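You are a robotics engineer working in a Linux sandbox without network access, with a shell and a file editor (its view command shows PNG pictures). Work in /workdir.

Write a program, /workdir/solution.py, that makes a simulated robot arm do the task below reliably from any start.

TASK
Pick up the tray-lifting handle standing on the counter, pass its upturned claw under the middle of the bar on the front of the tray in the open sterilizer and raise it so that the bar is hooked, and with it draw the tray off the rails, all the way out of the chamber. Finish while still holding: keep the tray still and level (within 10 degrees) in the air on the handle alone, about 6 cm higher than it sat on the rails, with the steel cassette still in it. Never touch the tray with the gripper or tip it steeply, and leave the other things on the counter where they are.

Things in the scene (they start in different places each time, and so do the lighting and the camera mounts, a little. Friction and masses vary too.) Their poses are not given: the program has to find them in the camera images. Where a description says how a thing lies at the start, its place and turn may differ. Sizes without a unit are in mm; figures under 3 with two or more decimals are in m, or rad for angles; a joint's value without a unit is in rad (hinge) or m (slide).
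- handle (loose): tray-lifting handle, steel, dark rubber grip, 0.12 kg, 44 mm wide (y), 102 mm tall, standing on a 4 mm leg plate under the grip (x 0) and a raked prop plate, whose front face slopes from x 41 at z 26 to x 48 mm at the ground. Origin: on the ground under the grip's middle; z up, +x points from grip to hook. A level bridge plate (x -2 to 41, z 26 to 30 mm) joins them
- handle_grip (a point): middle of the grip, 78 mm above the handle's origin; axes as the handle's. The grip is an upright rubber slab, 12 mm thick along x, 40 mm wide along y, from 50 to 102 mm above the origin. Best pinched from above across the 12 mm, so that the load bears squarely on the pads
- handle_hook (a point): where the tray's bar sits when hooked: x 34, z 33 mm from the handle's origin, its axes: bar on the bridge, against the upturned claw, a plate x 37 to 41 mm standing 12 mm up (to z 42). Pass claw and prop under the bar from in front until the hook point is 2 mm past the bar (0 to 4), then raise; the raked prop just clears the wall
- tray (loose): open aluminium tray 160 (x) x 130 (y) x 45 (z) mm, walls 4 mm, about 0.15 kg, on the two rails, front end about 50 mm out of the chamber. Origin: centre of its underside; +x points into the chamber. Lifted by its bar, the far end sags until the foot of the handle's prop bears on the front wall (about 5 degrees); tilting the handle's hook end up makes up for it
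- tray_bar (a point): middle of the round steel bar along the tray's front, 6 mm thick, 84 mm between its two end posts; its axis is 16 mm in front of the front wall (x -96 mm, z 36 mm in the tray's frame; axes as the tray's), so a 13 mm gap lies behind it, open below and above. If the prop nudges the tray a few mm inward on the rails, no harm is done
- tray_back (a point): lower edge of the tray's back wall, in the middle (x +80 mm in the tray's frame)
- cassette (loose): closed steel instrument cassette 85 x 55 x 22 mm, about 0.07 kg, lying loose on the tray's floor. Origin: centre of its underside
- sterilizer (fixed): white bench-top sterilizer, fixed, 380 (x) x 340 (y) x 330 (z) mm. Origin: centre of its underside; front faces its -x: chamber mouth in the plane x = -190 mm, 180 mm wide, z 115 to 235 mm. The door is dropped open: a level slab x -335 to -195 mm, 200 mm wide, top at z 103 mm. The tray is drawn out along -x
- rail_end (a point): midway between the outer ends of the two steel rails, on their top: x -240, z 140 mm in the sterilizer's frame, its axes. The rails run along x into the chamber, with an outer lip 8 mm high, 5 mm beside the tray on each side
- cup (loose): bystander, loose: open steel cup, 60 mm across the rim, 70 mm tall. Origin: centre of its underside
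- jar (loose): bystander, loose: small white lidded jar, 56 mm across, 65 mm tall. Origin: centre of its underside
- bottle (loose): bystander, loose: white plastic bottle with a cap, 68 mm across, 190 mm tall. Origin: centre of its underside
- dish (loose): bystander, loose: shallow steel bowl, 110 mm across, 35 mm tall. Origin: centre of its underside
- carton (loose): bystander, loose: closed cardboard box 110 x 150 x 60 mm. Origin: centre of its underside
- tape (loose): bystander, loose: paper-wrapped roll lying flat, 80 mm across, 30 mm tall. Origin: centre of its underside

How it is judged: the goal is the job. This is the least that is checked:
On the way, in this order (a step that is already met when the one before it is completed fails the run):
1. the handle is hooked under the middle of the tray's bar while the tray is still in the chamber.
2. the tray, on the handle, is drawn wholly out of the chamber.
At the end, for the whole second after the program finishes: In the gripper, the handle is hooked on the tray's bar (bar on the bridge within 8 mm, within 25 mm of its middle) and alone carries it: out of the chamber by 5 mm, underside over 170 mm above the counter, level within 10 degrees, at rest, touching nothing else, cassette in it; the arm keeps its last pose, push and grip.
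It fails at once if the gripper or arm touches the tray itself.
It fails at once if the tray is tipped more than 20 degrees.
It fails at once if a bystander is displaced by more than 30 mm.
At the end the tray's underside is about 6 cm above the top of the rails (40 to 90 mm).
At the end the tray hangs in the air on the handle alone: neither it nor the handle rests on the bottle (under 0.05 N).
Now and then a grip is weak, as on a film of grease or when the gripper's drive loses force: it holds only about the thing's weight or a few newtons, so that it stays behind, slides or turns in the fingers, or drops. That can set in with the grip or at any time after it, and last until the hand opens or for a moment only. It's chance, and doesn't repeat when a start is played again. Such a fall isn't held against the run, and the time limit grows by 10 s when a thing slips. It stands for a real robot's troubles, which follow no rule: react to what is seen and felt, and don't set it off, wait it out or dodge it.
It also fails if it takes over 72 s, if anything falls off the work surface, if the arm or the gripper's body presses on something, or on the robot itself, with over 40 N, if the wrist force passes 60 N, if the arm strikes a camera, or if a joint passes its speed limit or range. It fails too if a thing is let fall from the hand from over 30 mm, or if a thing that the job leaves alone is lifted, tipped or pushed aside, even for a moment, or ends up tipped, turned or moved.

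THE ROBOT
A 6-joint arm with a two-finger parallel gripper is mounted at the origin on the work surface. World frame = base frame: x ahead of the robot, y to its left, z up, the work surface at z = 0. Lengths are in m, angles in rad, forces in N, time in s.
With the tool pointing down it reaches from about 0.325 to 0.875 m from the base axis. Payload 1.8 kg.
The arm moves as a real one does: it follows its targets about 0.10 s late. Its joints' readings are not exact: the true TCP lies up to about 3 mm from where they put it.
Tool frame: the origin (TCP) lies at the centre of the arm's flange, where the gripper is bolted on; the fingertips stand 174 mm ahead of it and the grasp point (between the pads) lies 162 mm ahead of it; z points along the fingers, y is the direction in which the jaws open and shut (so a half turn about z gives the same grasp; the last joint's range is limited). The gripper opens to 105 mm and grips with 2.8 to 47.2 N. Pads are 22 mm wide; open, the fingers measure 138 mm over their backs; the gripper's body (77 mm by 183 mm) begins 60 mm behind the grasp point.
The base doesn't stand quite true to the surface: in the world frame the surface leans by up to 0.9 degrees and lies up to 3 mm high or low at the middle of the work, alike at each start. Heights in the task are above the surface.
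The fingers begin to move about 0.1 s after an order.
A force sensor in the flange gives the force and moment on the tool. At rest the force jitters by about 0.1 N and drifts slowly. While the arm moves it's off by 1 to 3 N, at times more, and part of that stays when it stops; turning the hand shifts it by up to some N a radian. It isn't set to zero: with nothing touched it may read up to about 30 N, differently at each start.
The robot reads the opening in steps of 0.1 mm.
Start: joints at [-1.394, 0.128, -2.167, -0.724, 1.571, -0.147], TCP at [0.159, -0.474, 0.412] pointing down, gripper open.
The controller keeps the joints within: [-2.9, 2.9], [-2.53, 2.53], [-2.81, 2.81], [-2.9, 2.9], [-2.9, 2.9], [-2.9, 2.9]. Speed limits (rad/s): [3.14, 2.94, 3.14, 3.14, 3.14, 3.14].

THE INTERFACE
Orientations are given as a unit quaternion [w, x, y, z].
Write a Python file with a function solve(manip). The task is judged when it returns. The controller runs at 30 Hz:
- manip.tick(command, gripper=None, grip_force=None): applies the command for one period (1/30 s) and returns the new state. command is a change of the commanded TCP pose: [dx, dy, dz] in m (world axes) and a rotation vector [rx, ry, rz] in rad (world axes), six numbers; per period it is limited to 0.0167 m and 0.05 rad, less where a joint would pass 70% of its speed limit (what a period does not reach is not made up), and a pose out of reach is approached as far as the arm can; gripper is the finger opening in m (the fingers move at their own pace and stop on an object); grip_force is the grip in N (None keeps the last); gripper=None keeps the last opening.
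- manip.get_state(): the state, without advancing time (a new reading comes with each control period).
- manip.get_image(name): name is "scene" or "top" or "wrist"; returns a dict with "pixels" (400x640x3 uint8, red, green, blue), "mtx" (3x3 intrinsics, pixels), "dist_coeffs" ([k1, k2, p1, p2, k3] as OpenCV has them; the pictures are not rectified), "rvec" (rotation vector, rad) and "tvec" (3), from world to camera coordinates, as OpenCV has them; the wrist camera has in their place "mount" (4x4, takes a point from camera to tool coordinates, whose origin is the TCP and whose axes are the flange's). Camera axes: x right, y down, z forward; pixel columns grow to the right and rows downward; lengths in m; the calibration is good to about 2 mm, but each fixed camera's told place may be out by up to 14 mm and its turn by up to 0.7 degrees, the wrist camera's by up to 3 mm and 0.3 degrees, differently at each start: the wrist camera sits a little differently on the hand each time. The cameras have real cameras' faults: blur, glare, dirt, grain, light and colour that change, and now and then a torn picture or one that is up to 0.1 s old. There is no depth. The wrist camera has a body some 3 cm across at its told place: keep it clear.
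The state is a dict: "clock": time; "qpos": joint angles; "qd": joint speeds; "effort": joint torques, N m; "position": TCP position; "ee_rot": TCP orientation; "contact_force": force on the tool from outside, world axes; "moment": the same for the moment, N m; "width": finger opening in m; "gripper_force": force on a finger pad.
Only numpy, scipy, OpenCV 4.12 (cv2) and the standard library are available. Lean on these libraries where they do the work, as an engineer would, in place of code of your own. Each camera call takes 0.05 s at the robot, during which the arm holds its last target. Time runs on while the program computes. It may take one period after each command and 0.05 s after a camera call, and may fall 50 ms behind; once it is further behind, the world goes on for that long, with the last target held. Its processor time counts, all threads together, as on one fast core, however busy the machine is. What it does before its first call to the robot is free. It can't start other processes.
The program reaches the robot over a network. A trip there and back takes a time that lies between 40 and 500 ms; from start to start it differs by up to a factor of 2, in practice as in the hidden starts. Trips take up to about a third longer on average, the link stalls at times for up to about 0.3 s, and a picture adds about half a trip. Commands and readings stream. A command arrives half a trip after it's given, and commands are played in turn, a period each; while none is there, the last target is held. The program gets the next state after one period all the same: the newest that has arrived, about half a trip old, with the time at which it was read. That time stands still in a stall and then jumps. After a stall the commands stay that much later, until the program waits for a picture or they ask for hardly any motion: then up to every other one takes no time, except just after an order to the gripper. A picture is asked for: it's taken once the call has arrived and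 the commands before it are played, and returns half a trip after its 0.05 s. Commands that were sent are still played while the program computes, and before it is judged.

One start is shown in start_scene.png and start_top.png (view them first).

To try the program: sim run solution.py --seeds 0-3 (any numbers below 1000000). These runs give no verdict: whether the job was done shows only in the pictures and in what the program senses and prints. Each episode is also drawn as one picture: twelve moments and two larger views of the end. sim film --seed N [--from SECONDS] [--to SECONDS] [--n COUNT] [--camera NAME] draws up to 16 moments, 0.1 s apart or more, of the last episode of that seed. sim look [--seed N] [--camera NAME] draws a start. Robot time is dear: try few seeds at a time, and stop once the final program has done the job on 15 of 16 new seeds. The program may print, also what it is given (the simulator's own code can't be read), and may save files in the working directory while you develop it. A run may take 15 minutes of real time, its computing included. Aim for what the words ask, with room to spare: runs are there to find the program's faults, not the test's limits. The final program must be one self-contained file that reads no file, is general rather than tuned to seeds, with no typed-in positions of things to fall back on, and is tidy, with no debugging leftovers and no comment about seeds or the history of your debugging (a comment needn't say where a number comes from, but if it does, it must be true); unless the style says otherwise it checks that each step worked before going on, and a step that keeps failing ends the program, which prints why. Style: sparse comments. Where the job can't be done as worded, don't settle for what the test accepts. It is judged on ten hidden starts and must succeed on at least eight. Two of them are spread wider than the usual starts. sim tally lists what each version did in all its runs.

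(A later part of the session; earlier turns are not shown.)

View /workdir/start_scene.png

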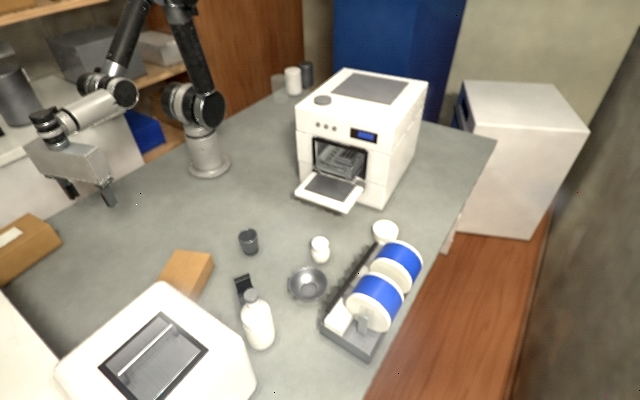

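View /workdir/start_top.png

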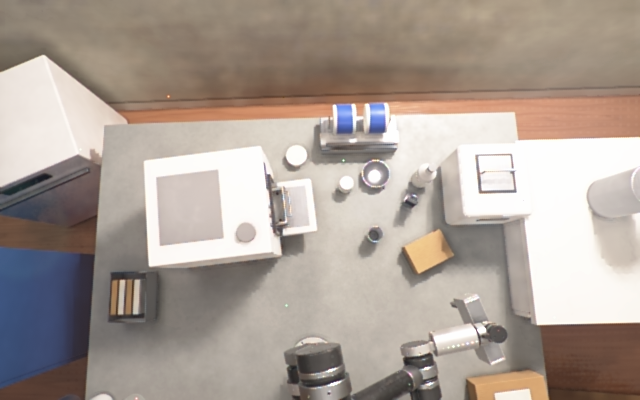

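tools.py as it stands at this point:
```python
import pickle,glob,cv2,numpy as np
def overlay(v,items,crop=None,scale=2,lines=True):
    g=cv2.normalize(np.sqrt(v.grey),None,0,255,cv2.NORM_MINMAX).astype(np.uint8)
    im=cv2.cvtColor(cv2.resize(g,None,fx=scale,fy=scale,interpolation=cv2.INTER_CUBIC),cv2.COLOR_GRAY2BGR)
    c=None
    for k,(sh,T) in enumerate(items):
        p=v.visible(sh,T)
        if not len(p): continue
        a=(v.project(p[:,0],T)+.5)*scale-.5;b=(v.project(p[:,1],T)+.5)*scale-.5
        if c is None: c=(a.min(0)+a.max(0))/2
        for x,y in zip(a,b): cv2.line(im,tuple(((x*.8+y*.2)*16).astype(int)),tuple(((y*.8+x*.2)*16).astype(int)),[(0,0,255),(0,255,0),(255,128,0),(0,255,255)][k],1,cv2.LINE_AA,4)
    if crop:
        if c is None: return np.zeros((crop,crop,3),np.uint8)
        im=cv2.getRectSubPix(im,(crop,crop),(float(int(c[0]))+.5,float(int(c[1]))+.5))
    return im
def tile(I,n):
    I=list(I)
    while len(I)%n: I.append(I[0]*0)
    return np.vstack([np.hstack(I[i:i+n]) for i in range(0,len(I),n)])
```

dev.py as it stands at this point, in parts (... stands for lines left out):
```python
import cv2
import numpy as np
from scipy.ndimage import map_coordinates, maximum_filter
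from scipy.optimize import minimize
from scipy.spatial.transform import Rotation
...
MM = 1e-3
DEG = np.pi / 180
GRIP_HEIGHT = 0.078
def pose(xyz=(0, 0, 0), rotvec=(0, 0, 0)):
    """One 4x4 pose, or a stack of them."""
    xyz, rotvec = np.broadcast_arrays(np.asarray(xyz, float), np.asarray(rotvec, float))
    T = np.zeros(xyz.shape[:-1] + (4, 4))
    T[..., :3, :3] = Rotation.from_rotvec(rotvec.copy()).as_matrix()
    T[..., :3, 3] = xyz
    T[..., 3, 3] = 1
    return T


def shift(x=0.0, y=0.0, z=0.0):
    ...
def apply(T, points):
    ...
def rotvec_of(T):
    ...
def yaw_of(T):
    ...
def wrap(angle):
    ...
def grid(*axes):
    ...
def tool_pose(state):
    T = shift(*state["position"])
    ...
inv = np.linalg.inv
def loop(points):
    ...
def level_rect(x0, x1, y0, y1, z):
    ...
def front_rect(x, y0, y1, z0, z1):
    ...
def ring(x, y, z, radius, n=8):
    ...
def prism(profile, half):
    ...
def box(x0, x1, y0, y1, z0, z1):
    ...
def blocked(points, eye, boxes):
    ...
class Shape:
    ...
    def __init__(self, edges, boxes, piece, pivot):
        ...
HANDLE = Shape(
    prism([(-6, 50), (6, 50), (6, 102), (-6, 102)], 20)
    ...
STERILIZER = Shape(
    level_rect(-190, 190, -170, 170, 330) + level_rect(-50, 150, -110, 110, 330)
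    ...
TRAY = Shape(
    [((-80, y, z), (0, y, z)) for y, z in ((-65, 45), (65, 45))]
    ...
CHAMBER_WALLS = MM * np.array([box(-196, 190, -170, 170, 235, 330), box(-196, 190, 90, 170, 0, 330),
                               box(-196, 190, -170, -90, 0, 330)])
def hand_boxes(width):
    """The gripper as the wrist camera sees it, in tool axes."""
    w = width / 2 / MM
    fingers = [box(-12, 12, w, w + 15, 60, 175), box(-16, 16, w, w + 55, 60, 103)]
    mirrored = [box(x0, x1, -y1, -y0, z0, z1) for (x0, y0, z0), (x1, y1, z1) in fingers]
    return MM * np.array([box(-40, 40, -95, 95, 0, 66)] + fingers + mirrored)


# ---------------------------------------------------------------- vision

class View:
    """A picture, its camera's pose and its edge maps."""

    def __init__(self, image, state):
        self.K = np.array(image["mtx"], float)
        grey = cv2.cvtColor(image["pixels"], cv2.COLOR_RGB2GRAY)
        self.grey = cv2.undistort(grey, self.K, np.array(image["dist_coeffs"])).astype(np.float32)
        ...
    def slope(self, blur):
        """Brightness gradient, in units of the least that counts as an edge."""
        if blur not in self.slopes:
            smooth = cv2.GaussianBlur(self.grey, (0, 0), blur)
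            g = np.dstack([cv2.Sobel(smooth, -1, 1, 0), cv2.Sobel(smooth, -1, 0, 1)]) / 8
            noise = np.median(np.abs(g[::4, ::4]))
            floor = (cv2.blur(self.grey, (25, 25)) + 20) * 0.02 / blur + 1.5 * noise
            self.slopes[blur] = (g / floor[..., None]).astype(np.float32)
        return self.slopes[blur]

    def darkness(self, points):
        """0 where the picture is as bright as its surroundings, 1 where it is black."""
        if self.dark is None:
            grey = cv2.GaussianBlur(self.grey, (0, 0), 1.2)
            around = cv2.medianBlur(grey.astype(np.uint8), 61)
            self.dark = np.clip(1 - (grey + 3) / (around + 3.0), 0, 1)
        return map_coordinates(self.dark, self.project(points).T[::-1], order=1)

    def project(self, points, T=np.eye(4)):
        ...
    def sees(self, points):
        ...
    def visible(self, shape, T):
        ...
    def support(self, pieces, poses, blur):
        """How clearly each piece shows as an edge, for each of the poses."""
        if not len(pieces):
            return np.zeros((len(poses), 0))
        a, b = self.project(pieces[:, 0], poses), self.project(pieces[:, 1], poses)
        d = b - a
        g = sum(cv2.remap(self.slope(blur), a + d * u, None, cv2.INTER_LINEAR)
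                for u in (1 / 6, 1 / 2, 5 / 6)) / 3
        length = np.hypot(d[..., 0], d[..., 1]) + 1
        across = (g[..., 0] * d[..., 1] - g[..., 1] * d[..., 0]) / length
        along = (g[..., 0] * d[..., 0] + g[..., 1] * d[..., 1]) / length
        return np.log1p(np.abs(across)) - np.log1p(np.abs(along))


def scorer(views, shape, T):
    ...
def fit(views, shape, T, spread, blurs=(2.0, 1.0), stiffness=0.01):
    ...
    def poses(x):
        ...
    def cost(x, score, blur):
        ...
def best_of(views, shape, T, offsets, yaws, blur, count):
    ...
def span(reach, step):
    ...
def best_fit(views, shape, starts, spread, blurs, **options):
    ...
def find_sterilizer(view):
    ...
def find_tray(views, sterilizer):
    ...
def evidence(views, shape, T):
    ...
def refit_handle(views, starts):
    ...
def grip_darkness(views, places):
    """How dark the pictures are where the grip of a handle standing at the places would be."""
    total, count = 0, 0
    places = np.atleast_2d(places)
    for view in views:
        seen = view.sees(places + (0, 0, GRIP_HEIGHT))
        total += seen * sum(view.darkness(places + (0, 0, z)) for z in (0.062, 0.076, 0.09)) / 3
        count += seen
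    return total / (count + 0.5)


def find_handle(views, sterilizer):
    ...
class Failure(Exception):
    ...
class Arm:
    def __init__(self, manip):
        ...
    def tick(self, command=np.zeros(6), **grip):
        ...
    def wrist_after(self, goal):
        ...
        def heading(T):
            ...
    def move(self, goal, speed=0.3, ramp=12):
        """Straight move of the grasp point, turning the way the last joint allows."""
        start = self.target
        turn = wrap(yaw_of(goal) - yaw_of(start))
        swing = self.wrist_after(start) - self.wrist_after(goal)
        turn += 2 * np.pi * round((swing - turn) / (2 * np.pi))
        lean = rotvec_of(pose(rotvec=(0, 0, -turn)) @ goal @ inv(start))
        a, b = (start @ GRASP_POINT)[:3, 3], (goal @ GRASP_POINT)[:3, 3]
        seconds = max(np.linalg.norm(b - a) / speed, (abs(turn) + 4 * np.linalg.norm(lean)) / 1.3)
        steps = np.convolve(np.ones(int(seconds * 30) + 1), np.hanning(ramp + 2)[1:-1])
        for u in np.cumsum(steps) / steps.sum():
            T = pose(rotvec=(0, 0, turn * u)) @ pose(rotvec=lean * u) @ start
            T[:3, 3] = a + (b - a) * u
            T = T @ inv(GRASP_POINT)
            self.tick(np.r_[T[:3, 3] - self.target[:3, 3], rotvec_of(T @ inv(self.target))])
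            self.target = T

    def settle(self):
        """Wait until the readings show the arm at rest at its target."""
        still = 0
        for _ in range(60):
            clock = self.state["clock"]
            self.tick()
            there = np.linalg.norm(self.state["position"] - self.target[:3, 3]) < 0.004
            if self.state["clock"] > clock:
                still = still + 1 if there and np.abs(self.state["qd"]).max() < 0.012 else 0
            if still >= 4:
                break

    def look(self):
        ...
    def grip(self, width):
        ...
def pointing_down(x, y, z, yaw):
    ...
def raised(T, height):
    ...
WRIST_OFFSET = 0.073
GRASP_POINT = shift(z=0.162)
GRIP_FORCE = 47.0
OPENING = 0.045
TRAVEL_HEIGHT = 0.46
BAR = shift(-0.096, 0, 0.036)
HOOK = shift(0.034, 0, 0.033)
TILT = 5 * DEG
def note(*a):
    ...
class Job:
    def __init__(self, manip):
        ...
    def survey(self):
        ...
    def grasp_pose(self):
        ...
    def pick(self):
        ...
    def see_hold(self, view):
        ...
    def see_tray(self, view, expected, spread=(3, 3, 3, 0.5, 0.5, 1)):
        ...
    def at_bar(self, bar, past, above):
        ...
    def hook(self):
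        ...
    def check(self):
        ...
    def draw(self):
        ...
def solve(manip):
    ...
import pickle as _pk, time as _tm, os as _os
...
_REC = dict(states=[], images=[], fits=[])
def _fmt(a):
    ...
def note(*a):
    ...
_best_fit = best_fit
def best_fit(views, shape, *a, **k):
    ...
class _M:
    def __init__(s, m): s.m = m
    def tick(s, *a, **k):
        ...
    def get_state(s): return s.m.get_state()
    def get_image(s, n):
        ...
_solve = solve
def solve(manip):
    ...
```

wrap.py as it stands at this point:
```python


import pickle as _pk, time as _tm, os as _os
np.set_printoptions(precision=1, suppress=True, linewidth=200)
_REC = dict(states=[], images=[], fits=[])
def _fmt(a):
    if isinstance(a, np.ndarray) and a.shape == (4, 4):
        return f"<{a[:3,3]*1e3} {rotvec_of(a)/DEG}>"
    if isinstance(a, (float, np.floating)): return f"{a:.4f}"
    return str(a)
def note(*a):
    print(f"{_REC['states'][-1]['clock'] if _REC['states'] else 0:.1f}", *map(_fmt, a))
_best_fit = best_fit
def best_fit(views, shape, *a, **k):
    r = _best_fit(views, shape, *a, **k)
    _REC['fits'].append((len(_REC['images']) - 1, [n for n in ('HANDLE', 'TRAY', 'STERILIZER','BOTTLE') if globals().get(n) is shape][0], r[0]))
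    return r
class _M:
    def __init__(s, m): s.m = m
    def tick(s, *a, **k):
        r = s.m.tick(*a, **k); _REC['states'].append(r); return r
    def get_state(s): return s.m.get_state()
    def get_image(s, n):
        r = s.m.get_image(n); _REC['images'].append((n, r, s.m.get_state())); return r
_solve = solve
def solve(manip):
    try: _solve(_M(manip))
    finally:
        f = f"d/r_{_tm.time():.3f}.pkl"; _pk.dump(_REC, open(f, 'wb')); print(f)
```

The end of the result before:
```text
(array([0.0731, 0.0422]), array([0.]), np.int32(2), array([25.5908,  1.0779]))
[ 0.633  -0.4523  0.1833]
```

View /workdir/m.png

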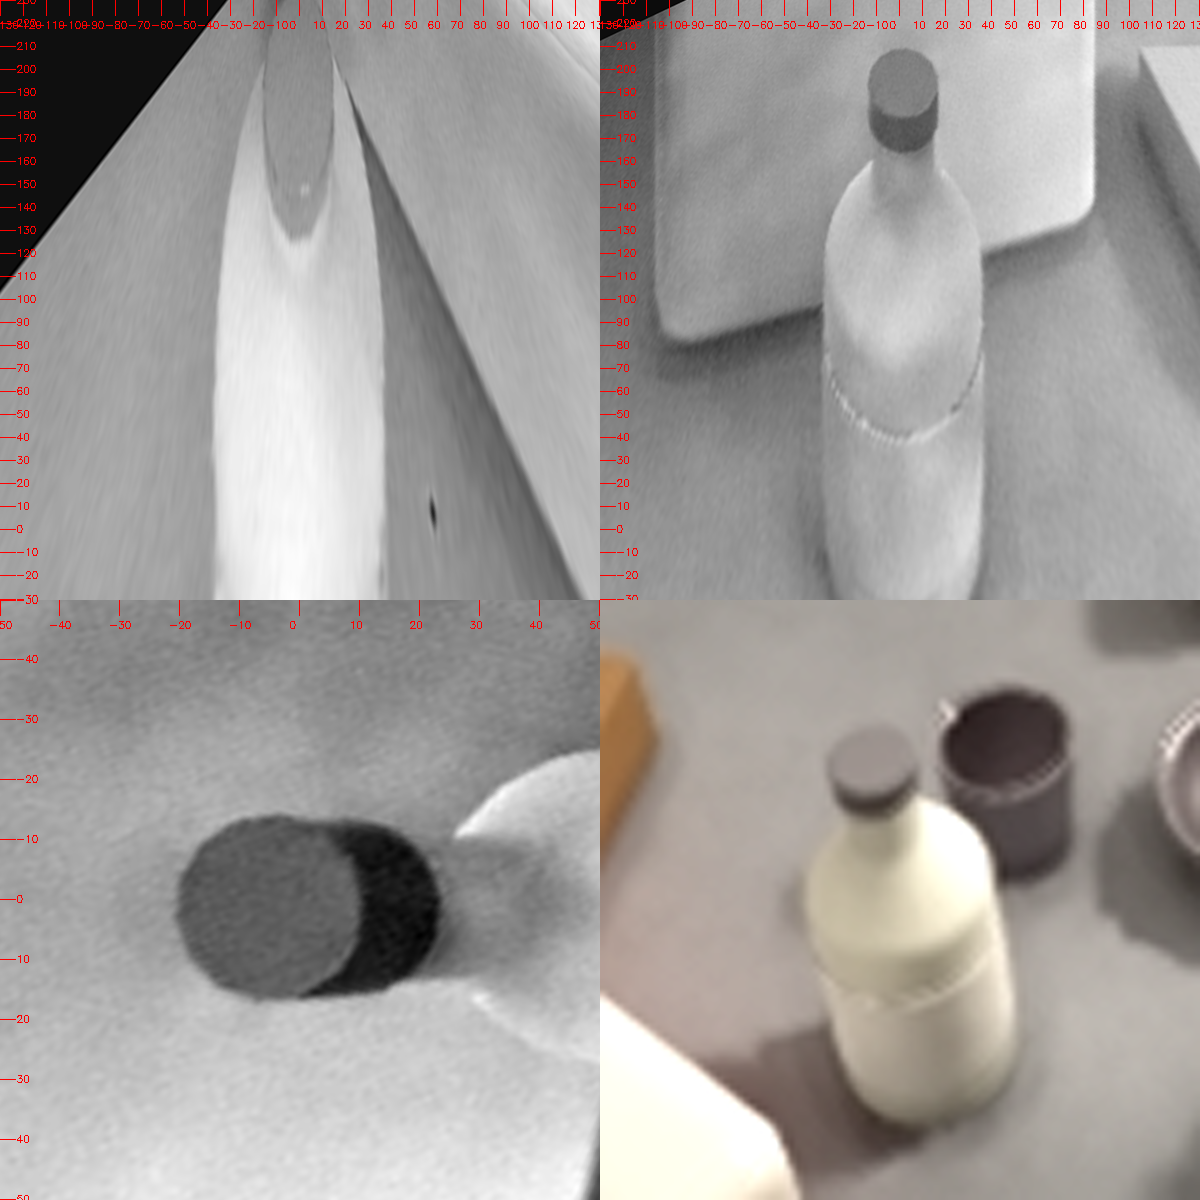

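```bash
cd /workdir; mkdir -p old; mv d/r_* old/; cat > solution.py <<'E'
"""Draw the sterilizer's tray out on the lifting handle.

Poses come from fitting edge models to the pictures. Handle and tray are measured in the same
wrist picture, so errors of the camera mount and of the arm largely cancel when hooking.
"""
from collections import deque

import cv2
import numpy as np
from numpy.linalg import inv, norm
from scipy.ndimage import map_coordinates, maximum_filter
from scipy.optimize import minimize
from scipy.spatial.transform import Rotation

cv2.setNumThreads(1)
MM = 1e-3
DEG = np.pi / 180


# ---------------------------------------------------------------- geometry

def pose(xyz=(0, 0, 0), rotvec=(0, 0, 0)):
    """One 4x4 pose, or a stack of them."""
    xyz, rotvec = np.broadcast_arrays(np.asarray(xyz, float), np.asarray(rotvec, float))
    T = np.zeros(xyz.shape[:-1] + (4, 4))
    T[..., :3, :3] = Rotation.from_rotvec(rotvec.copy()).as_matrix()
    T[..., :3, 3] = xyz
    T[..., 3, 3] = 1
    return T


def shift(x=0.0, y=0.0, z=0.0):
    return pose((x, y, z))


def turn(x=0.0, y=0.0, z=0.0):
    return pose(rotvec=(x, y, z))


def pointing_down(x, y, z, yaw):
    return shift(x, y, z) @ turn(z=yaw) @ turn(x=np.pi)


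def raised(T, height):
    return shift(z=max(0.0, height - T[2, 3])) @ T


def apply(T, points):
    return points @ T[:3, :3].T + T[:3, 3]


def rotvec_of(T):
    return Rotation.from_matrix(T[:3, :3]).as_rotvec()


def yaw_of(T):
    return np.arctan2(T[1, 0], T[0, 0])


def tilt_of(T):
    return np.arccos(min(T[2, 2], 1.0))


def wrap(angle):
    return (angle + np.pi) % (2 * np.pi) - np.pi


def span(reach, step):
    return np.arange(-reach, reach + step / 2, step)


def grid(*axes):
    return np.stack(np.meshgrid(*axes, indexing="ij"), -1).reshape(-1, len(axes))


def tool_pose(state):
    T = pose(state["position"])
    T[:3, :3] = Rotation.from_quat(state["ee_rot"], scalar_first=True).as_matrix()
    return T


# ---------------------------------------------------------------- shapes, given in mm

def loop(points):
    return list(zip(points, points[1:] + points[:1]))


def level_rect(x0, x1, half, z):
    return loop([(x0, -half, z), (x1, -half, z), (x1, half, z), (x0, half, z)])


def ring(x, y, z, radius, n=8):
    angles = np.arange(n) * 2 * np.pi / n
    return loop([(x + radius * np.cos(a), y + radius * np.sin(a), z) for a in angles])


def prism(profile, half):
    sides = [edge for y in (-half, half) for edge in loop([(x, y, z) for x, z in profile])]
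    return sides + [((x, -half, z), (x, half, z)) for x, z in profile]


def boxes(*limits):
    """Corner pairs in m from rows of x0, x1, y0, y1, z0, z1."""
    return np.array(limits, float).reshape(-1, 3, 2).transpose(0, 2, 1) * MM


def hidden(points, eye, solids):
    ray = eye - points
    ray = np.where(np.abs(ray) < 1e-9, 1e-9, ray)[:, None]
    a = (solids[:, 0] + 0.3 * MM - points[:, None]) / ray
    b = (solids[:, 1] - 0.3 * MM - points[:, None]) / ray
    enter, leave = np.minimum(a, b).max(-1), np.maximum(a, b).min(-1)
    return ((enter < leave) & (leave > 0) & (enter < 1)).any(-1)


class Shape:
    """Edges cut into short pieces, the boxes that can hide them, and a point to turn about."""

    def __init__(self, edges, solids, piece, pivot=(0, 0, 0)):
        pieces = []
        for a, b in np.array(edges, float):
            knots = np.linspace(a, b, max(1, round(norm(b - a) / piece)) + 1)
            pieces += zip(knots[:-1], knots[1:])
        self.pieces = np.array(pieces) * MM
        self.solids = solids
        self.pivot = pose(np.array(pivot) * MM)

    def nudged(self, T, changes):
        return T @ self.pivot @ pose(changes[:, :3], changes[:, 3:]) @ inv(self.pivot)


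HANDLE = Shape(
    prism([(-6, 50), (6, 50), (6, 102), (-6, 102)], 20)
    + prism([(-2, 0), (2, 0), (2, 26), (37, 26), (44, 0), (48, 0), (41, 26), (41, 42),
             (37, 42), (37, 30), (2, 30), (2, 50), (-2, 50)], 22),
    boxes((-6, 6, -20, 20, 50, 102), (-2, 2, -22, 22, 0, 50), (-2, 41, -22, 22, 26, 30),
          (37, 41, -22, 22, 26, 42),
          *[(44 - z * 7 / 26, 47 - z * 7 / 26, -22, 22, z, z + 3.9) for z in np.arange(0, 26, 3.25)]),
    piece=12, pivot=(0, 0, 78))

# Lid panel, knob, door plate, floor dots and bottle cap were measured in the camera pictures.
STERILIZER = Shape(
    level_rect(-190, 190, 170, 330) + level_rect(-50, 150, 110, 330) + ring(-120, 100, 332, 30, 6)
    + level_rect(-335, -195, 100, 103) + level_rect(-315, -215, 75, 103),
    boxes((-190, 190, -170, 170, 0, 330), (-335, -195, -100, 100, 90, 103),
          (-245, -190, -72, 72, 135, 185)),
    piece=30, pivot=(-150, 0, 100))

TRAY = Shape(
    level_rect(-80, 80, 65, 45) + level_rect(-76, 76, 61, 45) + level_rect(-76, 76, 61, 4)
    + [((-80, -65, 0), (-80, 65, 0))] + [((-80, y, 0), (-80, y, 45)) for y in (-65, 65)]
    + [((x, -42, 36), (x, 42, 36)) for x in (-99, -93)]
    + [((-96, y, 36), (-80, y, 36)) for y in (-45, -39, 39, 45)]
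    + [edge for x in range(-55, 56, 22) for y in (-48, 48) for edge in ring(x, y, 4, 5.3)],
    boxes((-80, -76, -65, 65, 0, 45), (76, 80, -65, 65, 0, 45), (-80, 80, -65, -61, 0, 45),
          (-80, 80, 61, 65, 0, 45), (-80, 80, -65, 65, 0, 4)),
    piece=14, pivot=(-80, 0, 25))

BOTTLE = Shape(ring(0, 0, 190, 15.5, 12) + [((0, y, 0), (0, y, 110)) for y in (-35, 35)], boxes(), piece=28)

CHAMBER_WALLS = boxes((-196, 190, -170, 170, 232, 330), (-196, 190, 90, 170, 0, 330),
                      (-196, 190, -170, -90, 0, 330))
HAND_BODY = boxes((-38.5, 38.5, -91.5, 91.5, 0, 102), (-11, 11, -40, 40, 102, 174), (38, 100, -30, 10, 0, 38))


def hand_in_view(width):
    w = width / 2 / MM
    return boxes((-40, 40, -95, 95, 0, 66), (-12, 12, w, w + 15, 60, 175), (-12, 12, -w - 15, -w, 60, 175),
                 (-16, 16, w, w + 55, 60, 103), (-16, 16, -w - 55, -w, 60, 103))


GRASP_POINT = shift(z=0.162)
GRIP_HEIGHT = 0.078
HOOK = shift(0.034, 0, 0.033)
BAR = shift(-0.096, 0, 0.036)
TRAY_BACK = shift(0.08)
MOUTH_X = -0.19
RAIL_HEIGHT = 0.14
DOOR_HEIGHT = 0.103


# ---------------------------------------------------------------- vision

class View:
    """A picture, its camera's pose and its edge maps."""

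    def __init__(self, image, state=None):
        K = np.array(image["mtx"], float)
        grey = cv2.cvtColor(image["pixels"], cv2.COLOR_RGB2GRAY)
        self.grey = cv2.undistort(grey, K, np.array(image["dist_coeffs"])).astype(np.float32)
        self.obstacles = {}
        if state is None:
            self.camera = inv(pose(np.ravel(image["tvec"]), np.ravel(image["rvec"])))
        else:
            self.tool = tool_pose(state)
            self.camera = self.tool @ image["mount"]
            self.obstacles["hand"] = (self.tool, hand_in_view(state["width"]))
        self.P = K @ inv(self.camera)[:3]
        self.slopes = {}
        self.dark = None

    def slope(self, blur):
        """Brightness gradient, in units of the least that counts as an edge."""
        if blur not in self.slopes:
            smooth = cv2.GaussianBlur(self.grey, (0, 0), blur)
            g = np.dstack([cv2.Sobel(smooth, -1, 1, 0), cv2.Sobel(smooth, -1, 0, 1)]) / 8
            noise = np.median(np.abs(g[::4, ::4]))
            least = (cv2.blur(self.grey, (25, 25)) + 20) * 0.02 / blur + 1.5 * noise
            self.slopes[blur] = (g / least[..., None]).astype(np.float32)
        return self.slopes[blur]

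    def darkness(self, points):
        """0 where the picture is as bright as its surroundings, 1 where it is black."""
        if self.dark is None:
            grey = cv2.GaussianBlur(self.grey, (0, 0), 1.2)
            around = cv2.medianBlur(grey.astype(np.uint8), 61)
            self.dark = np.clip(1 - (grey + 3) / (around + 3.0), 0, 1)
        return map_coordinates(self.dark, self.project(points).T[::-1], order=1)

    def project(self, points, T=np.eye(4)):
        P = (self.P @ T).astype(np.float32)
        h = points.astype(np.float32) @ np.swapaxes(P[..., :3], -1, -2) + P[..., None, :, 3]
        return h[..., :2] / np.maximum(h[..., 2:], 1e-3)

    def sees(self, points):
        uv = self.project(points)
        ok = ((uv > 3) & (uv < np.array(self.grey.shape[::-1]) - 4)).all(-1)
        for T, solids in self.obstacles.values():
            back = inv(T)
            ok &= ~hidden(apply(back, points), (back @ self.camera)[:3, 3], solids)
        return ok

    def visible(self, shape, T):
        middles = shape.pieces.mean(1)
        eye = (inv(T) @ self.camera)[:3, 3]
        return shape.pieces[self.sees(apply(T, middles)) & ~hidden(middles, eye, shape.solids)]

    def support(self, pieces, poses, blur):
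        """How clearly each piece shows as an edge, for each of the poses."""
        if not len(pieces):
            return np.zeros((len(poses), 0))
        a = self.project(pieces[:, 0], poses)
        d = self.project(pieces[:, 1], poses) - a
        g = sum(cv2.remap(self.slope(blur), a + d * u, None, cv2.INTER_LINEAR)
                for u in (1 / 6, 1 / 2, 5 / 6)) / 3
        length = np.hypot(d[..., 0], d[..., 1]) + 1
        across = (g[..., 0] * d[..., 1] - g[..., 1] * d[..., 0]) / length
        along = (g[..., 0] * d[..., 0] + g[..., 1] * d[..., 1]) / length
        return np.log1p(np.abs(across)) - np.log1p(np.abs(along))

    def likeness(self, shape, T, slack=0.0):
        """Roughly the share of the outline that shows, overlapping edges counted once; nan if hidden."""
        pieces = self.visible(shape, T)
        if len(pieces) < 0.15 * len(shape.pieces):
            return np.nan
        a, b = self.project(pieces[:, 0], T), self.project(pieces[:, 1], T)
        length = norm(b - a, axis=1) + 1e-3
        d = (b - a) / length[:, None]
        gap = ((a + b)[:, None] - (a + b)) / 2
        across = (gap * (d[:, ::-1] * (1, -1))[:, None]).sum(-1) / 2
        along = (gap * d[:, None]).sum(-1) * 3.4 / (length[:, None] + length + 1)
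        weight = length / (np.exp(-across ** 2 - along ** 2) * (d @ d.T) ** 8).sum(1)
        nudges = self.camera @ pose(slack * grid([-1, 0, 1], [-1, 0, 1], [0])) @ inv(self.camera)
        return (np.tanh(1.5 * self.support(pieces, nudges @ T, 1.0)) @ weight).max() / weight.sum()


def scorer(views, shape, T):
    """Mean edge support for poses near T."""
    seen = [(view, view.visible(shape, T)) for view in views]
    count = max(sum(len(pieces) for _, pieces in seen), 20)
    return lambda poses, blur: sum(v.support(p, poses, blur).sum(1) for v, p in seen) / count


def fit(views, shape, T, spread, blurs=(1.5, 1.0), scatter=0):
    """Polish a pose and score it; spread is its doubt along and about its own axes (mm, degrees)."""
    spread = np.array(spread) * ([MM] * 3 + [DEG] * 3)
    step = np.array([0.3 * MM] * 3 + [0.3 * DEG] * 3) / np.where(spread, spread, 1)
    probes = np.vstack([np.zeros(6), np.diag(step), -np.diag(step)])
    score = scorer(views, shape, T)

    def costs(x, blur):
        return 0.01 * (x * x).sum(1) - score(shape.nudged(T, x * spread), blur)

    def cost_and_slope(x, blur):
        c = costs(x + probes, blur)
        return c[0], (c[1:7] - c[7:]) / (2 * step)

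    def descend(x):
        for blur in blurs:
            result = minimize(cost_and_slope, x, (blur,), "L-BFGS-B", jac=True, bounds=[(-3, 3)] * 6,
                              options=dict(maxfun=25, ftol=1e-5))
            x = result.x
        return result

    starts = [np.zeros(6)]
    if scatter:
        cloud = np.random.default_rng(0).normal(size=(scatter, 6)) * (spread > 0)
        starts += list(cloud[np.argsort(costs(cloud, blurs[0]))[:2]])
    best = shape.nudged(T, min(map(descend, starts), key=lambda r: r.fun).x[None] * spread)
    return best[0], float(score(best, blurs[-1])[0])


def sweep(views, shape, T, offsets, yaws, blur, count):
    """The best few (pose, score) on a grid of shifts and turns about T."""
    found, shifted = [], T @ pose(offsets)
    for yaw in yaws:
        poses = shifted @ turn(z=yaw)
        scores = scorer(views, shape, T @ turn(z=yaw))(poses, blur)
        found.append((poses[scores.argmax()], scores.max()))
    return sorted(found, key=lambda f: -f[1])[:count]


def best_fit(views, shape, found, spread, blurs=(1.5, 1.0)):
    return max((fit(views, shape, T, spread, blurs) for T, _ in found), key=lambda f: f[1])


WORK_X, WORK_Y = np.arange(0.28, 0.88, 0.005), np.arange(-0.65, 0.35, 0.005)


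def find_sterilizer(view):
    offsets = grid(span(0.36, 0.02), span(0.7, 0.02), [0])
    found = sweep([view], STERILIZER, shift(WORK_X.mean()), offsets, np.arange(0, 360, 6) * DEG, 4.0, 8)
    return best_fit([view], STERILIZER, found, (20, 20, 5, 0, 0, 5), (3.0, 1.5))


def find_tray(views, sterilizer):
    """The sterilizer's pose made exact, the tray's pose and its score."""
    offsets = grid(span(0.048, 0.004), span(0.048, 0.004), [0])
    found = sweep(views, STERILIZER, sterilizer, offsets, span(3, 1) * DEG, 2.5, 3)
    sterilizer, _ = best_fit(views, STERILIZER, found, (8, 8, 4, 0, 0, 2), (2.0, 1.2))
    for view in views:
        view.obstacles["chamber"] = (sterilizer, CHAMBER_WALLS)
    offsets = grid(span(0.026, 0.002), span(0.01, 0.002), span(0.006, 0.003))
    found = sweep(views, TRAY, sterilizer @ shift(-0.16, 0, RAIL_HEIGHT), offsets, span(4, 2) * DEG, 1.5, 3)
    return sterilizer, *best_fit(views, TRAY, found, (5, 5, 4, 0.5, 0.5, 2))


def find_bottle(views):
    places = grid(WORK_X, WORK_Y, [0])
    total = 0
    for view in views:
        towards = view.camera[:3, 3] - places
        facing = np.arctan2(towards[:, 1], towards[:, 0])[:, None] * (0, 0, 1)
        score = np.tanh(view.support(BOTTLE.pieces, pose(places, facing), 2.0)).mean(1)
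        total += cv2.GaussianBlur(score.reshape(len(WORK_X), -1), (0, 0), 0.6)
    return places[total.argmax(), :2]


def grip_darkness(views, places):
    """How dark the pictures are where the grip of a handle standing at the places would be."""
    total, count = 0, 0
    for view in views:
        seen = view.sees(places + (0, 0, GRIP_HEIGHT))
        total += seen * sum(view.darkness(places + (0, 0, z)) for z in (0.062, 0.076, 0.09)) / 3
        count += seen
    return total / np.maximum(count + 0.5, 2)


def rate_handle(views, T):
    scores = np.array([view.likeness(HANDLE, T, slack=0.002) for view in views])
    dark = min(1.0, grip_darkness(views, T[None, :3, 3])[0] / 0.15)
    return dark * np.nansum(scores) / max(np.isfinite(scores).sum(), min(2, len(views)))


def refit_handle(views, starts):
    """The best standing pose near the starts, each tried both ways round, and its rating."""
    poses = [fit(views, HANDLE, T @ turn(z=yaw), (5, 5, 3, 0, 0, 10))[0] for T in starts for yaw in (0, np.pi)]
    return max(((T, rate_handle(views, T)) for T in poses), key=lambda f: f[1])


def find_handle(views, sterilizer):
    """The likeliest pose of the handle standing on the counter or on the door, and its rating."""
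    places = grid(WORK_X, WORK_Y, [0])
    x, y, _ = apply(inv(sterilizer), places).T
    places[(x > -0.335) & (abs(y) < 0.1), 2] = sterilizer[2, 3] + DOOR_HEIGHT
    taken = ((x > -0.21) & (abs(y) < 0.19)) | ((x > -0.265) & (abs(y) < 0.1))
    dark = (grip_darkness(views, places) * ~taken).reshape(len(WORK_X), -1)
    peaks = np.flatnonzero(dark == maximum_filter(dark, 7))
    offsets = grid(span(0.012, 0.004), span(0.012, 0.004), [0])
    starts = [T for k in peaks[np.argsort(-dark.flat[peaks])][:10]
              for T, _ in sweep(views, HANDLE, pose(places[k]), offsets, np.arange(0, 360, 15) * DEG, 1.5, 2)]
    starts.sort(key=lambda T: -rate_handle(views, T))
    return refit_handle(views, starts[:4])


def find_in_hand(view, expected, spread):
    """The handle where it is expected, unless it shows better slid or turned between the pads."""
    near, _ = fit([view], HANDLE, expected, spread, scatter=150)
    slips = grid([0], span(0.004, 0.004), np.arange(-0.034, 0.012, 0.002), span(24, 6) * DEG, [0], [0])
    poses = HANDLE.nudged(near, slips)
    scores = scorer([view], HANDLE, near)(poses, 1.5)
    slid, _ = fit([view], HANDLE, poses[scores.argmax()], (1, 2, 2, 3, 0.5, 0.5))
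    return slid if view.likeness(HANDLE, slid) > view.likeness(HANDLE, near) + 0.08 else near


# ---------------------------------------------------------------- arm

GRIP_FORCE = 47.0
WRIST_LIMIT = 2.84


class Setback(Exception):
    """A step did not work."""


def wrist_angle(T):
    """The last joint's angle at a tool pose; the link offsets were fitted to joint readings."""
    x, y, _ = T[:3, 3] - 0.042 * T[:3, 2]
    base = np.arctan2(y, x) - np.arcsin(0.073 / np.hypot(x, y))
    zero = np.cross(T[:3, 2], (-np.sin(base), np.cos(base), 0))
    return np.arctan2(-zero @ T[:3, 1], zero @ T[:3, 0])


class Arm:
    def __init__(self, manip):
        self.manip = manip
        self.state = manip.get_state()
        self.target = tool_pose(self.state)
        self.wrenches = deque(maxlen=12)

    def tick(self, command=(0,) * 6, **grip):
        """Returns whether a new reading came."""
        clock = self.state["clock"]
        self.state = self.manip.tick(list(command), **grip)
        to_tool = tool_pose(self.state)[:3, :3].T
        self.wrenches.append(np.r_[to_tool @ self.state["contact_force"], to_tool @ self.state["moment"]])
        return self.state["clock"] > clock

    def step_to(self, T):
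        self.tick(np.r_[T[:3, 3] - self.target[:3, 3], rotvec_of(T @ inv(self.target))])
        self.target = T

    def wrench(self):
        return np.mean(list(self.wrenches)[-4:], axis=0)

    def move(self, goal, speed=0.3, ramp=12, stop=lambda: False):
        """Straight move of the grasp point, turning the way the last joint allows."""
        start = self.target
        yaw = wrap(yaw_of(goal) - yaw_of(start))
        yaw += 2 * np.pi * round((wrist_angle(start) - wrist_angle(goal) - yaw) / (2 * np.pi))
        lean = rotvec_of(turn(z=-yaw) @ goal @ inv(start))
        a, b = (start @ GRASP_POINT)[:3, 3], (goal @ GRASP_POINT)[:3, 3]
        seconds = max(norm(b - a) / speed, (abs(yaw) + 4 * norm(lean)) / 1.3)
        if seconds < 1e-3:
            return
        steps = np.convolve(np.ones(int(seconds * 30) + 1), np.hanning(ramp + 2)[1:-1])
        path = []
        for u in np.cumsum(steps) / steps.sum():
            T = turn(z=yaw * u) @ turn(*lean * u) @ start
            T[:3, 3] = a + (b - a) * u
            path.append(self.target)
            self.step_to(T @ inv(GRASP_POINT))
            if norm((self.wrenches[-1] - self.wrenches[0])[:3]) > 14:
                for T in path[:-20:-1]:
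                    self.step_to(T)
                raise Setback("the hand bumped into something")
            if stop():
                return

    def settle(self):
        """Wait until the readings show the arm at rest at its target."""
        still = 0
        for _ in range(50):
            if self.tick():
                there = norm(self.state["position"] - self.target[:3, 3]) < 0.004
                still = still + 1 if there and np.abs(self.state["qd"]).max() < 0.012 else 0
            if still >= 4:
                break

    def look(self):
        self.settle()
        image = self.manip.get_image("wrist")
        self.state = self.manip.get_state()
        self.target = tool_pose(self.state)
        return View(image, self.state)

    def grip(self, width):
        """Order an opening and wait for the fingers to stop."""
        first = self.state["width"]
        self.tick(gripper=width, grip_force=GRIP_FORCE)
        widths = deque(maxlen=5)
        for _ in range(60):
            if self.tick():
                widths.append(self.state["width"])
            begun = abs(self.state["width"] - first) > 0.002 or abs(first - width) < 0.002
            if begun and len(widths) == 5 and np.ptp(widths) < 0.0003:
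                break
        self.wrenches.clear()

    def has_handle(self):
        return 0.008 < self.state["width"] < 0.025

    def grips_firmly(self):
        return self.has_handle() and self.state["gripper_force"] > 0.4 * GRIP_FORCE


# ---------------------------------------------------------------- the job

OPENING = 0.045
LOOK_HEIGHT = 0.44
CARRY_HEIGHT = 0.46
VIEWPOINTS = (pointing_down(0.50, -0.38, LOOK_HEIGHT, -0.3), pointing_down(0.60, -0.24, LOOK_HEIGHT, 0.0))
SAG = 4.5 * DEG
DRAW_LIFT = 0.014
FINAL_LIFT = 0.062
FINAL_GAP = 0.03
TRAY_MOMENT = 0.15
ATTEMPTS = 4


def bottle_gap(tool, bottle):
    heights = np.linspace(0.05, 0.19, 15)
    radii = np.interp(heights, (0.15, 0.19), (0.034, 0.018))
    axis = apply(inv(tool), np.c_[np.tile(bottle, (len(heights), 1)), heights])[:, None]
    outside = np.maximum(HAND_BODY[:, 0] - axis, axis - HAND_BODY[:, 1]).clip(0)
    return (norm(outside, axis=-1).min(1) - radii).min()


class Job:
    def __init__(self, manip):
        self.arm = Arm(manip)
        self.sterilizer = self.tray = self.bottle = None
        self.side = None        # which of the two grasps suits the last joint at the sterilizer
        self.handle = None      # where the handle stands, if that is known
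        self.home = None        # where it stood on the counter
        self.hold = None        # its pose in the tool frame while it is held
        self.bar = None         # the bar at rest, while the claw is under it
        self.unloaded = None    # the moment at the flange before the tray is lifted
        self.views = []

    def say(self, text):
        print(f"{self.arm.state['clock']:5.1f} s  {text}")

    def run(self):
        for _ in range(ATTEMPTS):
            try:
                if self.tray is None:
                    self.survey()
                if self.hold is not None:
                    self.put_down()
                if self.handle is None:
                    self.seek_handle()
                self.pick()
                self.hook()
                self.draw()
                return
            except Setback as setback:
                self.say(f"setback: {setback}")
        self.say(f"giving up after {ATTEMPTS} attempts")

    def travel(self, goal, height):
        self.arm.move(raised(self.arm.target, height))
        self.arm.move(raised(goal, height))

    # finding things

    def look_around(self):
        front = self.sterilizer @ pointing_down(-0.37, -0.03 * self.side, LOOK_HEIGHT, self.side * np.pi / 2)
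        stops = [*VIEWPOINTS, front]
        order = 1 if norm((self.arm.target - stops[0])[:3, 3]) < norm((self.arm.target - front)[:3, 3]) else -1
        self.arm.tick(gripper=OPENING)
        views = []
        for T in stops[::order]:
            self.travel(T, LOOK_HEIGHT - 0.03)
            views.append(self.arm.look())
        self.views = views[::order]

    def survey(self):
        for camera in ("top", "top", "scene"):
            self.sterilizer, score = find_sterilizer(View(self.arm.manip.get_image(camera)))
            if score > 0.55:
                break
        else:
            raise Setback("the sterilizer is not to be seen")
        self.side = min((1, -1), key=lambda side: abs(wrist_angle(
            self.sterilizer @ pointing_down(-0.3, 0, LOOK_HEIGHT, side * np.pi / 2))))
        self.look_around()
        self.sterilizer, tray, score = find_tray(self.views[1:], self.sterilizer)
        if score < 0.35:
            raise Setback("the tray is not to be seen")
        self.tray = tray
        self.sterilizer[2, 3] = (tray @ TRAY.pivot)[2, 3] - TRAY.pivot[2, 3] - RAIL_HEIGHT
        self.bottle = find_bottle(self.views)
        self.say(f"tray at {tray[:3, 3].round(3)} (score {score:.2f}), bottle at {self.bottle.round(3)}")

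    def seek_handle(self):
        if not self.views:
            self.look_around()
        handle, rating = find_handle(self.views, self.sterilizer)
        if rating < 0.3:
            self.views = []
            raise Setback("no standing handle is to be seen")
        self.handle = handle
        self.say(f"handle at {handle[:3, 3].round(3)}, yaw {yaw_of(handle) / DEG:.0f} (rating {rating:.2f})")

    def see_hold(self, view, spread=(1.5, 1, 1.5, 1, 0.7, 0.7)):
        """Update the handle's pose in the hand; returns whether it has slipped."""
        if not self.arm.has_handle():
            self.hold = self.bar = None
            raise Setback("the handle is not in the hand")
        expected = view.tool @ self.hold
        seen = find_in_hand(view, expected, spread)
        change = inv(expected @ HANDLE.pivot) @ seen @ HANDLE.pivot
        slipped = abs(change[2, 3]) > 0.005 or norm(rotvec_of(change)) > 5 * DEG
        if slipped or self.bar is None:
            self.hold = inv(view.tool) @ seen
        view.obstacles["handle"] = (seen, HANDLE.solids)
        return slipped

    def check_hold(self, view, **options):
        if self.see_hold(view, **options):
            raise Setback("the handle slipped in the fingers")
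        if not self.arm.grips_firmly():
            raise Setback("the grip is weak")

    def see_tray(self, view, guesses, spread=(3, 3, 3, 0.4, 0.4, 1)):
        """Update the tray's pose; returns the hook point in the bar's frame."""
        view.obstacles["chamber"] = (self.sterilizer, CHAMBER_WALLS)
        tray, score = max((fit([view], TRAY, T, spread, scatter=300) for T in guesses), key=lambda f: f[1])
        if score < 0.3:
            raise Setback("the tray is not where it should be")
        self.tray = tray
        return (inv(tray @ BAR) @ view.tool @ self.hold @ HOOK)[:3, 3]

    # the handle

    def plan_grasp(self):
        """The plainest pinch that spares the bottle and the last joint, and the hold it will give."""
        options = []
        for twist, lean, height in grid(span(21, 3) * DEG, span(24, 8) * DEG, (0, 0.006)):
            inverse_hold = (shift(z=GRIP_HEIGHT + height) @ turn(x=lean)
                            @ pointing_down(0, 0, 0, self.side * np.pi / 2) @ inv(GRASP_POINT))
            tool = self.handle @ turn(z=twist) @ inverse_hold
            if abs(wrist_angle(tool)) < WRIST_LIMIT:
                crowding = max(0.0, 0.015 - bottle_gap(tool, self.bottle))
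                options.append((2 * abs(twist) + abs(lean) + 10 * height + 100 * crowding, tool, inverse_hold))
        _, tool, inverse_hold = min(options, key=lambda option: option[0])
        return tool, inv(inverse_hold)

    def close_in(self, rise):
        """Look at the handle from above its grasp; returns whether it stands the way round it seemed to."""
        arm = self.arm
        above = shift(z=rise) @ self.plan_grasp()[0]
        if norm((above - arm.target)[:2, 3]) > 0.04 or norm(rotvec_of(above @ inv(arm.target))) > 0.4:
            self.travel(above, LOOK_HEIGHT)
        arm.move(above)
        view = arm.look()
        self.views = self.views[-3:] + [view]
        offsets = grid(span(0.012, 0.003), span(0.012, 0.003), [0])
        starts = [self.handle] + [T for T, _ in sweep([view], HANDLE, self.handle, offsets, span(20, 5) * DEG, 1.5, 1)]
        seen, _ = refit_handle(self.views, starts)
        seen, _ = fit([view], HANDLE, seen, (3, 3, 1, 0, 0, 3), (1.0,))
        if not view.likeness(HANDLE, seen) > 0.35:
            self.handle, self.views = None, []
            raise Setback("the handle is not where it seemed to be")
        same = abs(wrap(yaw_of(seen) - yaw_of(self.handle))) < 0.4
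        self.handle = seen
        return same

    def pick(self):
        arm = self.arm
        if self.home is None:
            self.close_in(0.18)
        if not (self.close_in(0.07) or self.close_in(0.07)):
            raise Setback("the handle's hook end cannot be told")
        if self.home is None:
            self.home = self.handle
        grasp, self.hold = self.plan_grasp()
        self.handle, self.views = None, []
        arm.move(shift(z=0.045) @ grasp)
        arm.move(grasp, 0.1)
        arm.settle()
        arm.grip(0.0)
        arm.move(shift(z=0.015) @ arm.target, 0.1)
        self.check_hold(arm.look(), spread=(2.5, 3, 1.2, 1, 0.7, 0.7))
        self.say(f"holding the handle, {bottle_gap(grasp, self.bottle) / MM:.0f} mm from the bottle")

    def put_down(self):
        """Stand the handle on the door, or where it came from, and let go for a fresh grip."""
        arm = self.arm
        if self.bar is not None:
            self.unhook()
        self.see_hold(arm.look())
        handle = arm.target @ self.hold
        bar = inv(self.sterilizer) @ self.tray @ BAR
        on_door = self.sterilizer @ shift(max(bar[0, 3] - 0.065, -0.324), 0, DOOR_HEIGHT)
        spots = [self.home, on_door] if bar[0, 3] > -0.27 else [self.home]
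        spot = min(spots, key=lambda T: norm((T - handle)[:2, 3]))
        goal = shift(z=0.002) @ spot @ inv(self.hold)
        if abs(wrist_angle(goal)) > WRIST_LIMIT or bottle_gap(goal, self.bottle) < 0.015:
            self.handle = spot
            spot = self.plan_grasp()[0] @ self.plan_grasp()[1]
            goal = shift(z=0.002) @ spot @ inv(self.hold)
        if norm((spot - handle)[:2, 3]) > 0.04:
            self.travel(goal, CARRY_HEIGHT)
            arm.move(shift(z=0.04) @ goal)
            self.see_hold(arm.look())
            goal = shift(z=0.002) @ spot @ inv(self.hold)
        arm.move(raised(goal, arm.target[2, 3]), 0.1)
        arm.move(goal, 0.06)
        arm.settle()
        arm.grip(OPENING)
        self.handle, self.hold = spot, None
        arm.move(shift(z=0.05) @ arm.target, 0.15)

    # the tray

    def at_bar(self, bar, past, above, tilt):
        """Tool pose with the hook point past and above the bar, hook end tilted up."""
        return bar @ shift(past, 0, above) @ turn(y=-tilt) @ inv(self.hold @ HOOK)

    def loaded(self):
        return abs(self.arm.wrench()[3] - self.unloaded) > TRAY_MOMENT

    def hook(self):
        arm = self.arm
        self.travel(self.at_bar(self.tray @ BAR, -0.035, 0.015, 3 * DEG), CARRY_HEIGHT)
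        arm.move(self.at_bar(self.tray @ BAR, -0.035, 0.015, 3 * DEG), 0.2)
        view = arm.look()
        self.check_hold(view)
        self.see_tray(view, [self.tray])
        self.bar = self.tray @ BAR
        arm.move(self.at_bar(self.bar, -0.03, -0.02, 3 * DEG), 0.1, 8)
        for _ in range(3):
            arm.move(self.at_bar(self.bar, 0.003, -0.02, 3 * DEG), 0.08, 8)
            view = arm.look()
            self.check_hold(view)
            past, aside, _ = self.see_tray(view, [self.tray])
            self.bar = self.tray @ BAR
            if 0.001 < past < 0.005 and abs(aside) < 0.008:
                break
        else:
            raise Setback("the claw does not come to lie behind the bar")
        self.unloaded = arm.wrench()[3]
        # The bar must seat with the handle upright: tilted, the tray jams between claw and prop.
        # Until then a slight tilt, and afterwards a slight pull, keep the hand off the sterilizer.
        arm.move(self.at_bar(self.bar, 0.003, -0.005, 1.5 * DEG), 0.05, 6)
        arm.move(self.at_bar(self.bar, -0.004, 0.005, 0), 0.04, 6)
        arm.move(self.at_bar(self.bar, -0.004, DRAW_LIFT, SAG), 0.04, 8)
        self.check_carry()

    def check_carry(self):
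        """Confirm that the tray hangs on the handle; returns its pose in the sterilizer's frame."""
        view = self.arm.look()
        self.see_hold(view)
        if not self.loaded():
            raise Setback("the handle does not carry the tray")
        hanging = view.tool @ self.hold @ HOOK @ turn(y=SAG) @ inv(BAR)
        seat = self.see_tray(view, [hanging, shift(z=0.008) @ hanging], (2, 3, 3, 1, 1.5, 1))
        tray = inv(self.sterilizer) @ self.tray
        self.say(f"tray carried: back {(MOUTH_X - (tray @ TRAY_BACK)[0, 3]) / MM:.0f} mm out, "
                 f"{(tray[2, 3] - RAIL_HEIGHT) / MM:.0f} mm up, tilt {tilt_of(tray) / DEG:.1f} deg, "
                 f"hook point at {(seat / MM).round(1)} mm from the bar's middle")
        if norm(seat[[0, 2]]) > 0.007:
            raise Setback("the bar is not seated on the bridge")
        return tray

    def draw(self):
        arm = self.arm
        along = (inv(self.sterilizer) @ self.tray @ TRAY_BACK)[0, 3] - MOUTH_X + FINAL_GAP
        arm.move(pose(-along * self.sterilizer[:3, 0]) @ arm.target, 0.1, 16, stop=lambda: not self.loaded())
        if not self.loaded():
            raise Setback("the tray came down on the way out")
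        for _ in range(4):
            tray = self.check_carry()
            out = MOUTH_X - (tray @ TRAY_BACK)[0, 3]
            up = tray[2, 3] - RAIL_HEIGHT
            if out > FINAL_GAP - 0.012 and abs(up - FINAL_LIFT) < 0.008 and tilt_of(tray) < 4 * DEG:
                self.say("done")
                return
            level = shift(tray[0, 3] + out - FINAL_GAP, tray[1, 3], RAIL_HEIGHT + FINAL_LIFT) @ turn(z=yaw_of(tray))
            arm.move(self.sterilizer @ level @ inv(self.tray) @ arm.target, 0.08, 16)
        raise Setback("the tray does not hang level at its height")

    def unhook(self):
        """Leave the tray on the rails and back the claw out from under the bar."""
        arm = self.arm
        self.see_hold(arm.look())
        drawn = (inv(self.bar) @ arm.target @ self.hold @ HOOK)[0, 3]
        if drawn < -0.01 and self.unloaded is not None and self.loaded():
            self.travel(self.at_bar(self.bar, -0.004, DRAW_LIFT, SAG), 0)
            drawn = -0.004
        arm.move(self.at_bar(self.bar, drawn, -0.004, 1.5 * DEG), 0.04, 8)
        arm.move(self.at_bar(self.bar, drawn, -0.02, 3 * DEG), 0.05, 6)
        arm.move(self.at_bar(self.bar, drawn - 0.03, -0.02, 3 * DEG), 0.08, 8)
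        resting = self.bar @ inv(BAR)
        self.bar = self.unloaded = None
        view = arm.look()
        self.see_hold(view)
        self.see_tray(view, [resting @ shift(min(drawn, 0) + dx) for dx in (-0.005, 0.005)])


def solve(manip):
    Job(manip).run()
E
cat > wrap.py <<'E'


import pickle as _pk, time as _tm, os as _os
_REC = dict(states=[], images=[], fits=[])
def _fmt(a):
    return f"<{(a[:3,3]*1e3).round(1)} {(rotvec_of(a)/DEG).round(1)}>"
np.set_printoptions(suppress=True)
def _rec(k, T): _REC['fits'].append((len(_REC['images']) - 1, k, T))
_fih = find_in_hand
def find_in_hand(view, expected, spread):
    T = _fih(view, expected, spread); _rec('HANDLE', T); _REC.setdefault('exp', []).append((len(_REC['images']) - 1, expected, spread))
    print('        hand', _fmt(inv(expected @ HANDLE.pivot) @ T @ HANDLE.pivot), round(view.likeness(HANDLE, T), 2)); return T
_st = Job.see_tray
def _see(self, view, guesses, *a, **k):
    r = _st(self, view, guesses, *a, **k); _rec('TRAY', self.tray)
    print('        tray', _fmt(inv(guesses[0]) @ self.tray), 'hook', _fmt(inv(self.tray @ BAR) @ view.tool @ self.hold @ HOOK), round(float(scorer([view], TRAY, self.tray)(self.tray[None], 1.)[0]), 2), 'M', self.arm.wrench()[[2,3]].round(2)); return r
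Job.see_tray = _see
_ci = Job.close_in
def _close(self, rise):
    h = self.handle; r = _ci(self, rise); _rec('HANDLE', self.handle)
    print('        close', _fmt(inv(h) @ self.handle), round(self.views[-1].likeness(HANDLE, self.handle), 2), 'q6', self.arm.state['qpos'][5].round(2), wrist_angle(self.arm.target).round(2)); _REC['ster'] = self.sterilizer; return r
Job.close_in = _close
class _M:
    def __init__(s, m): s.m = m
    def tick(s, *a, **k):
        k = _fault(k)
        r = s.m.tick(*a, **k); _REC['states'].append(r); return r
    def get_state(s): return s.m.get_state()
    def get_image(s, n):
        r = s.m.get_image(n); _REC['images'].append((n, r, s.m.get_state())); return r
def _fault(k): return k
def solve(manip):
    global _JOB
    try:
        _JOB = Job(_M(manip)); _JOB.run()
    finally:
        f = f"d/r_{_tm.time():.3f}.pkl"; _pk.dump(_REC, open(f, 'wb')); print(f)
E
cat solution.py wrap.py > dev.py
cat > t4.py <<'E'
from solution import *; from tools import *; import time
sets=[]
for f in sorted(glob.glob('d/s_*')):
    o=pickle.load(open(f,'rb'))[1]; sets.append((o[1],o[3:6]))
for f in sorted(glob.glob('old/r_*')):
    R=pickle.load(open(f,'rb')); sets.append((R['images'][0],R['images'][1:4]))
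for top,o in sets:
    t=time.time();S,s=find_sterilizer(View(top[1]));V=[View(x[1],x[2]) for x in o]
    S,T,s=find_tray(V[1:],S);t1=time.time();b=find_bottle(V);t2=time.time();H,r=find_handle(V,S)
    print(round(t1-t,2),round(t2-t1,2),round(time.time()-t2,2),T[:3,3].round(3),round(s,2),b,H[:3,3].round(3),round(yaw_of(H)/DEG),r)
R=pickle.load(open(f,'rb'))
print(max(abs(wrist_angle(tool_pose(s))-s['qpos'][5]) for s in R['states']))
E
python3 t4.py
```

```text
1.36 0.14 0.74 [0.548 0.219 0.135] 1.01 [ 0.64  -0.405] [0.717 0.032 0.   ] -119 0.661842815057838
1.47 0.14 0.77 [0.61  0.153 0.136] 1.01 [ 0.655 -0.395] [ 0.406 -0.165 -0.002] -16 0.6046147069853912
1.36 0.14 0.74 [0.591 0.091 0.134] 0.7 [ 0.66  -0.435] [ 0.46  -0.297 -0.001] 17 0.6668450187050103
1.37 0.13 0.84 [0.539 0.214 0.136] 0.84 [ 0.63 -0.45] [ 0.535 -0.021  0.001] 160 0.5545256847619289
1.48 0.17 0.75 [0.538 0.213 0.137] 0.77 [ 0.63 -0.45] [ 0.535 -0.019 -0.001] 160 0.46026830237929733
1.54 0.16 0.81 [0.59  0.093 0.132] 0.7 [ 0.66  -0.435] [ 0.46  -0.296 -0.001] 16 0.6395826574378752
0.00021166386859902686
```

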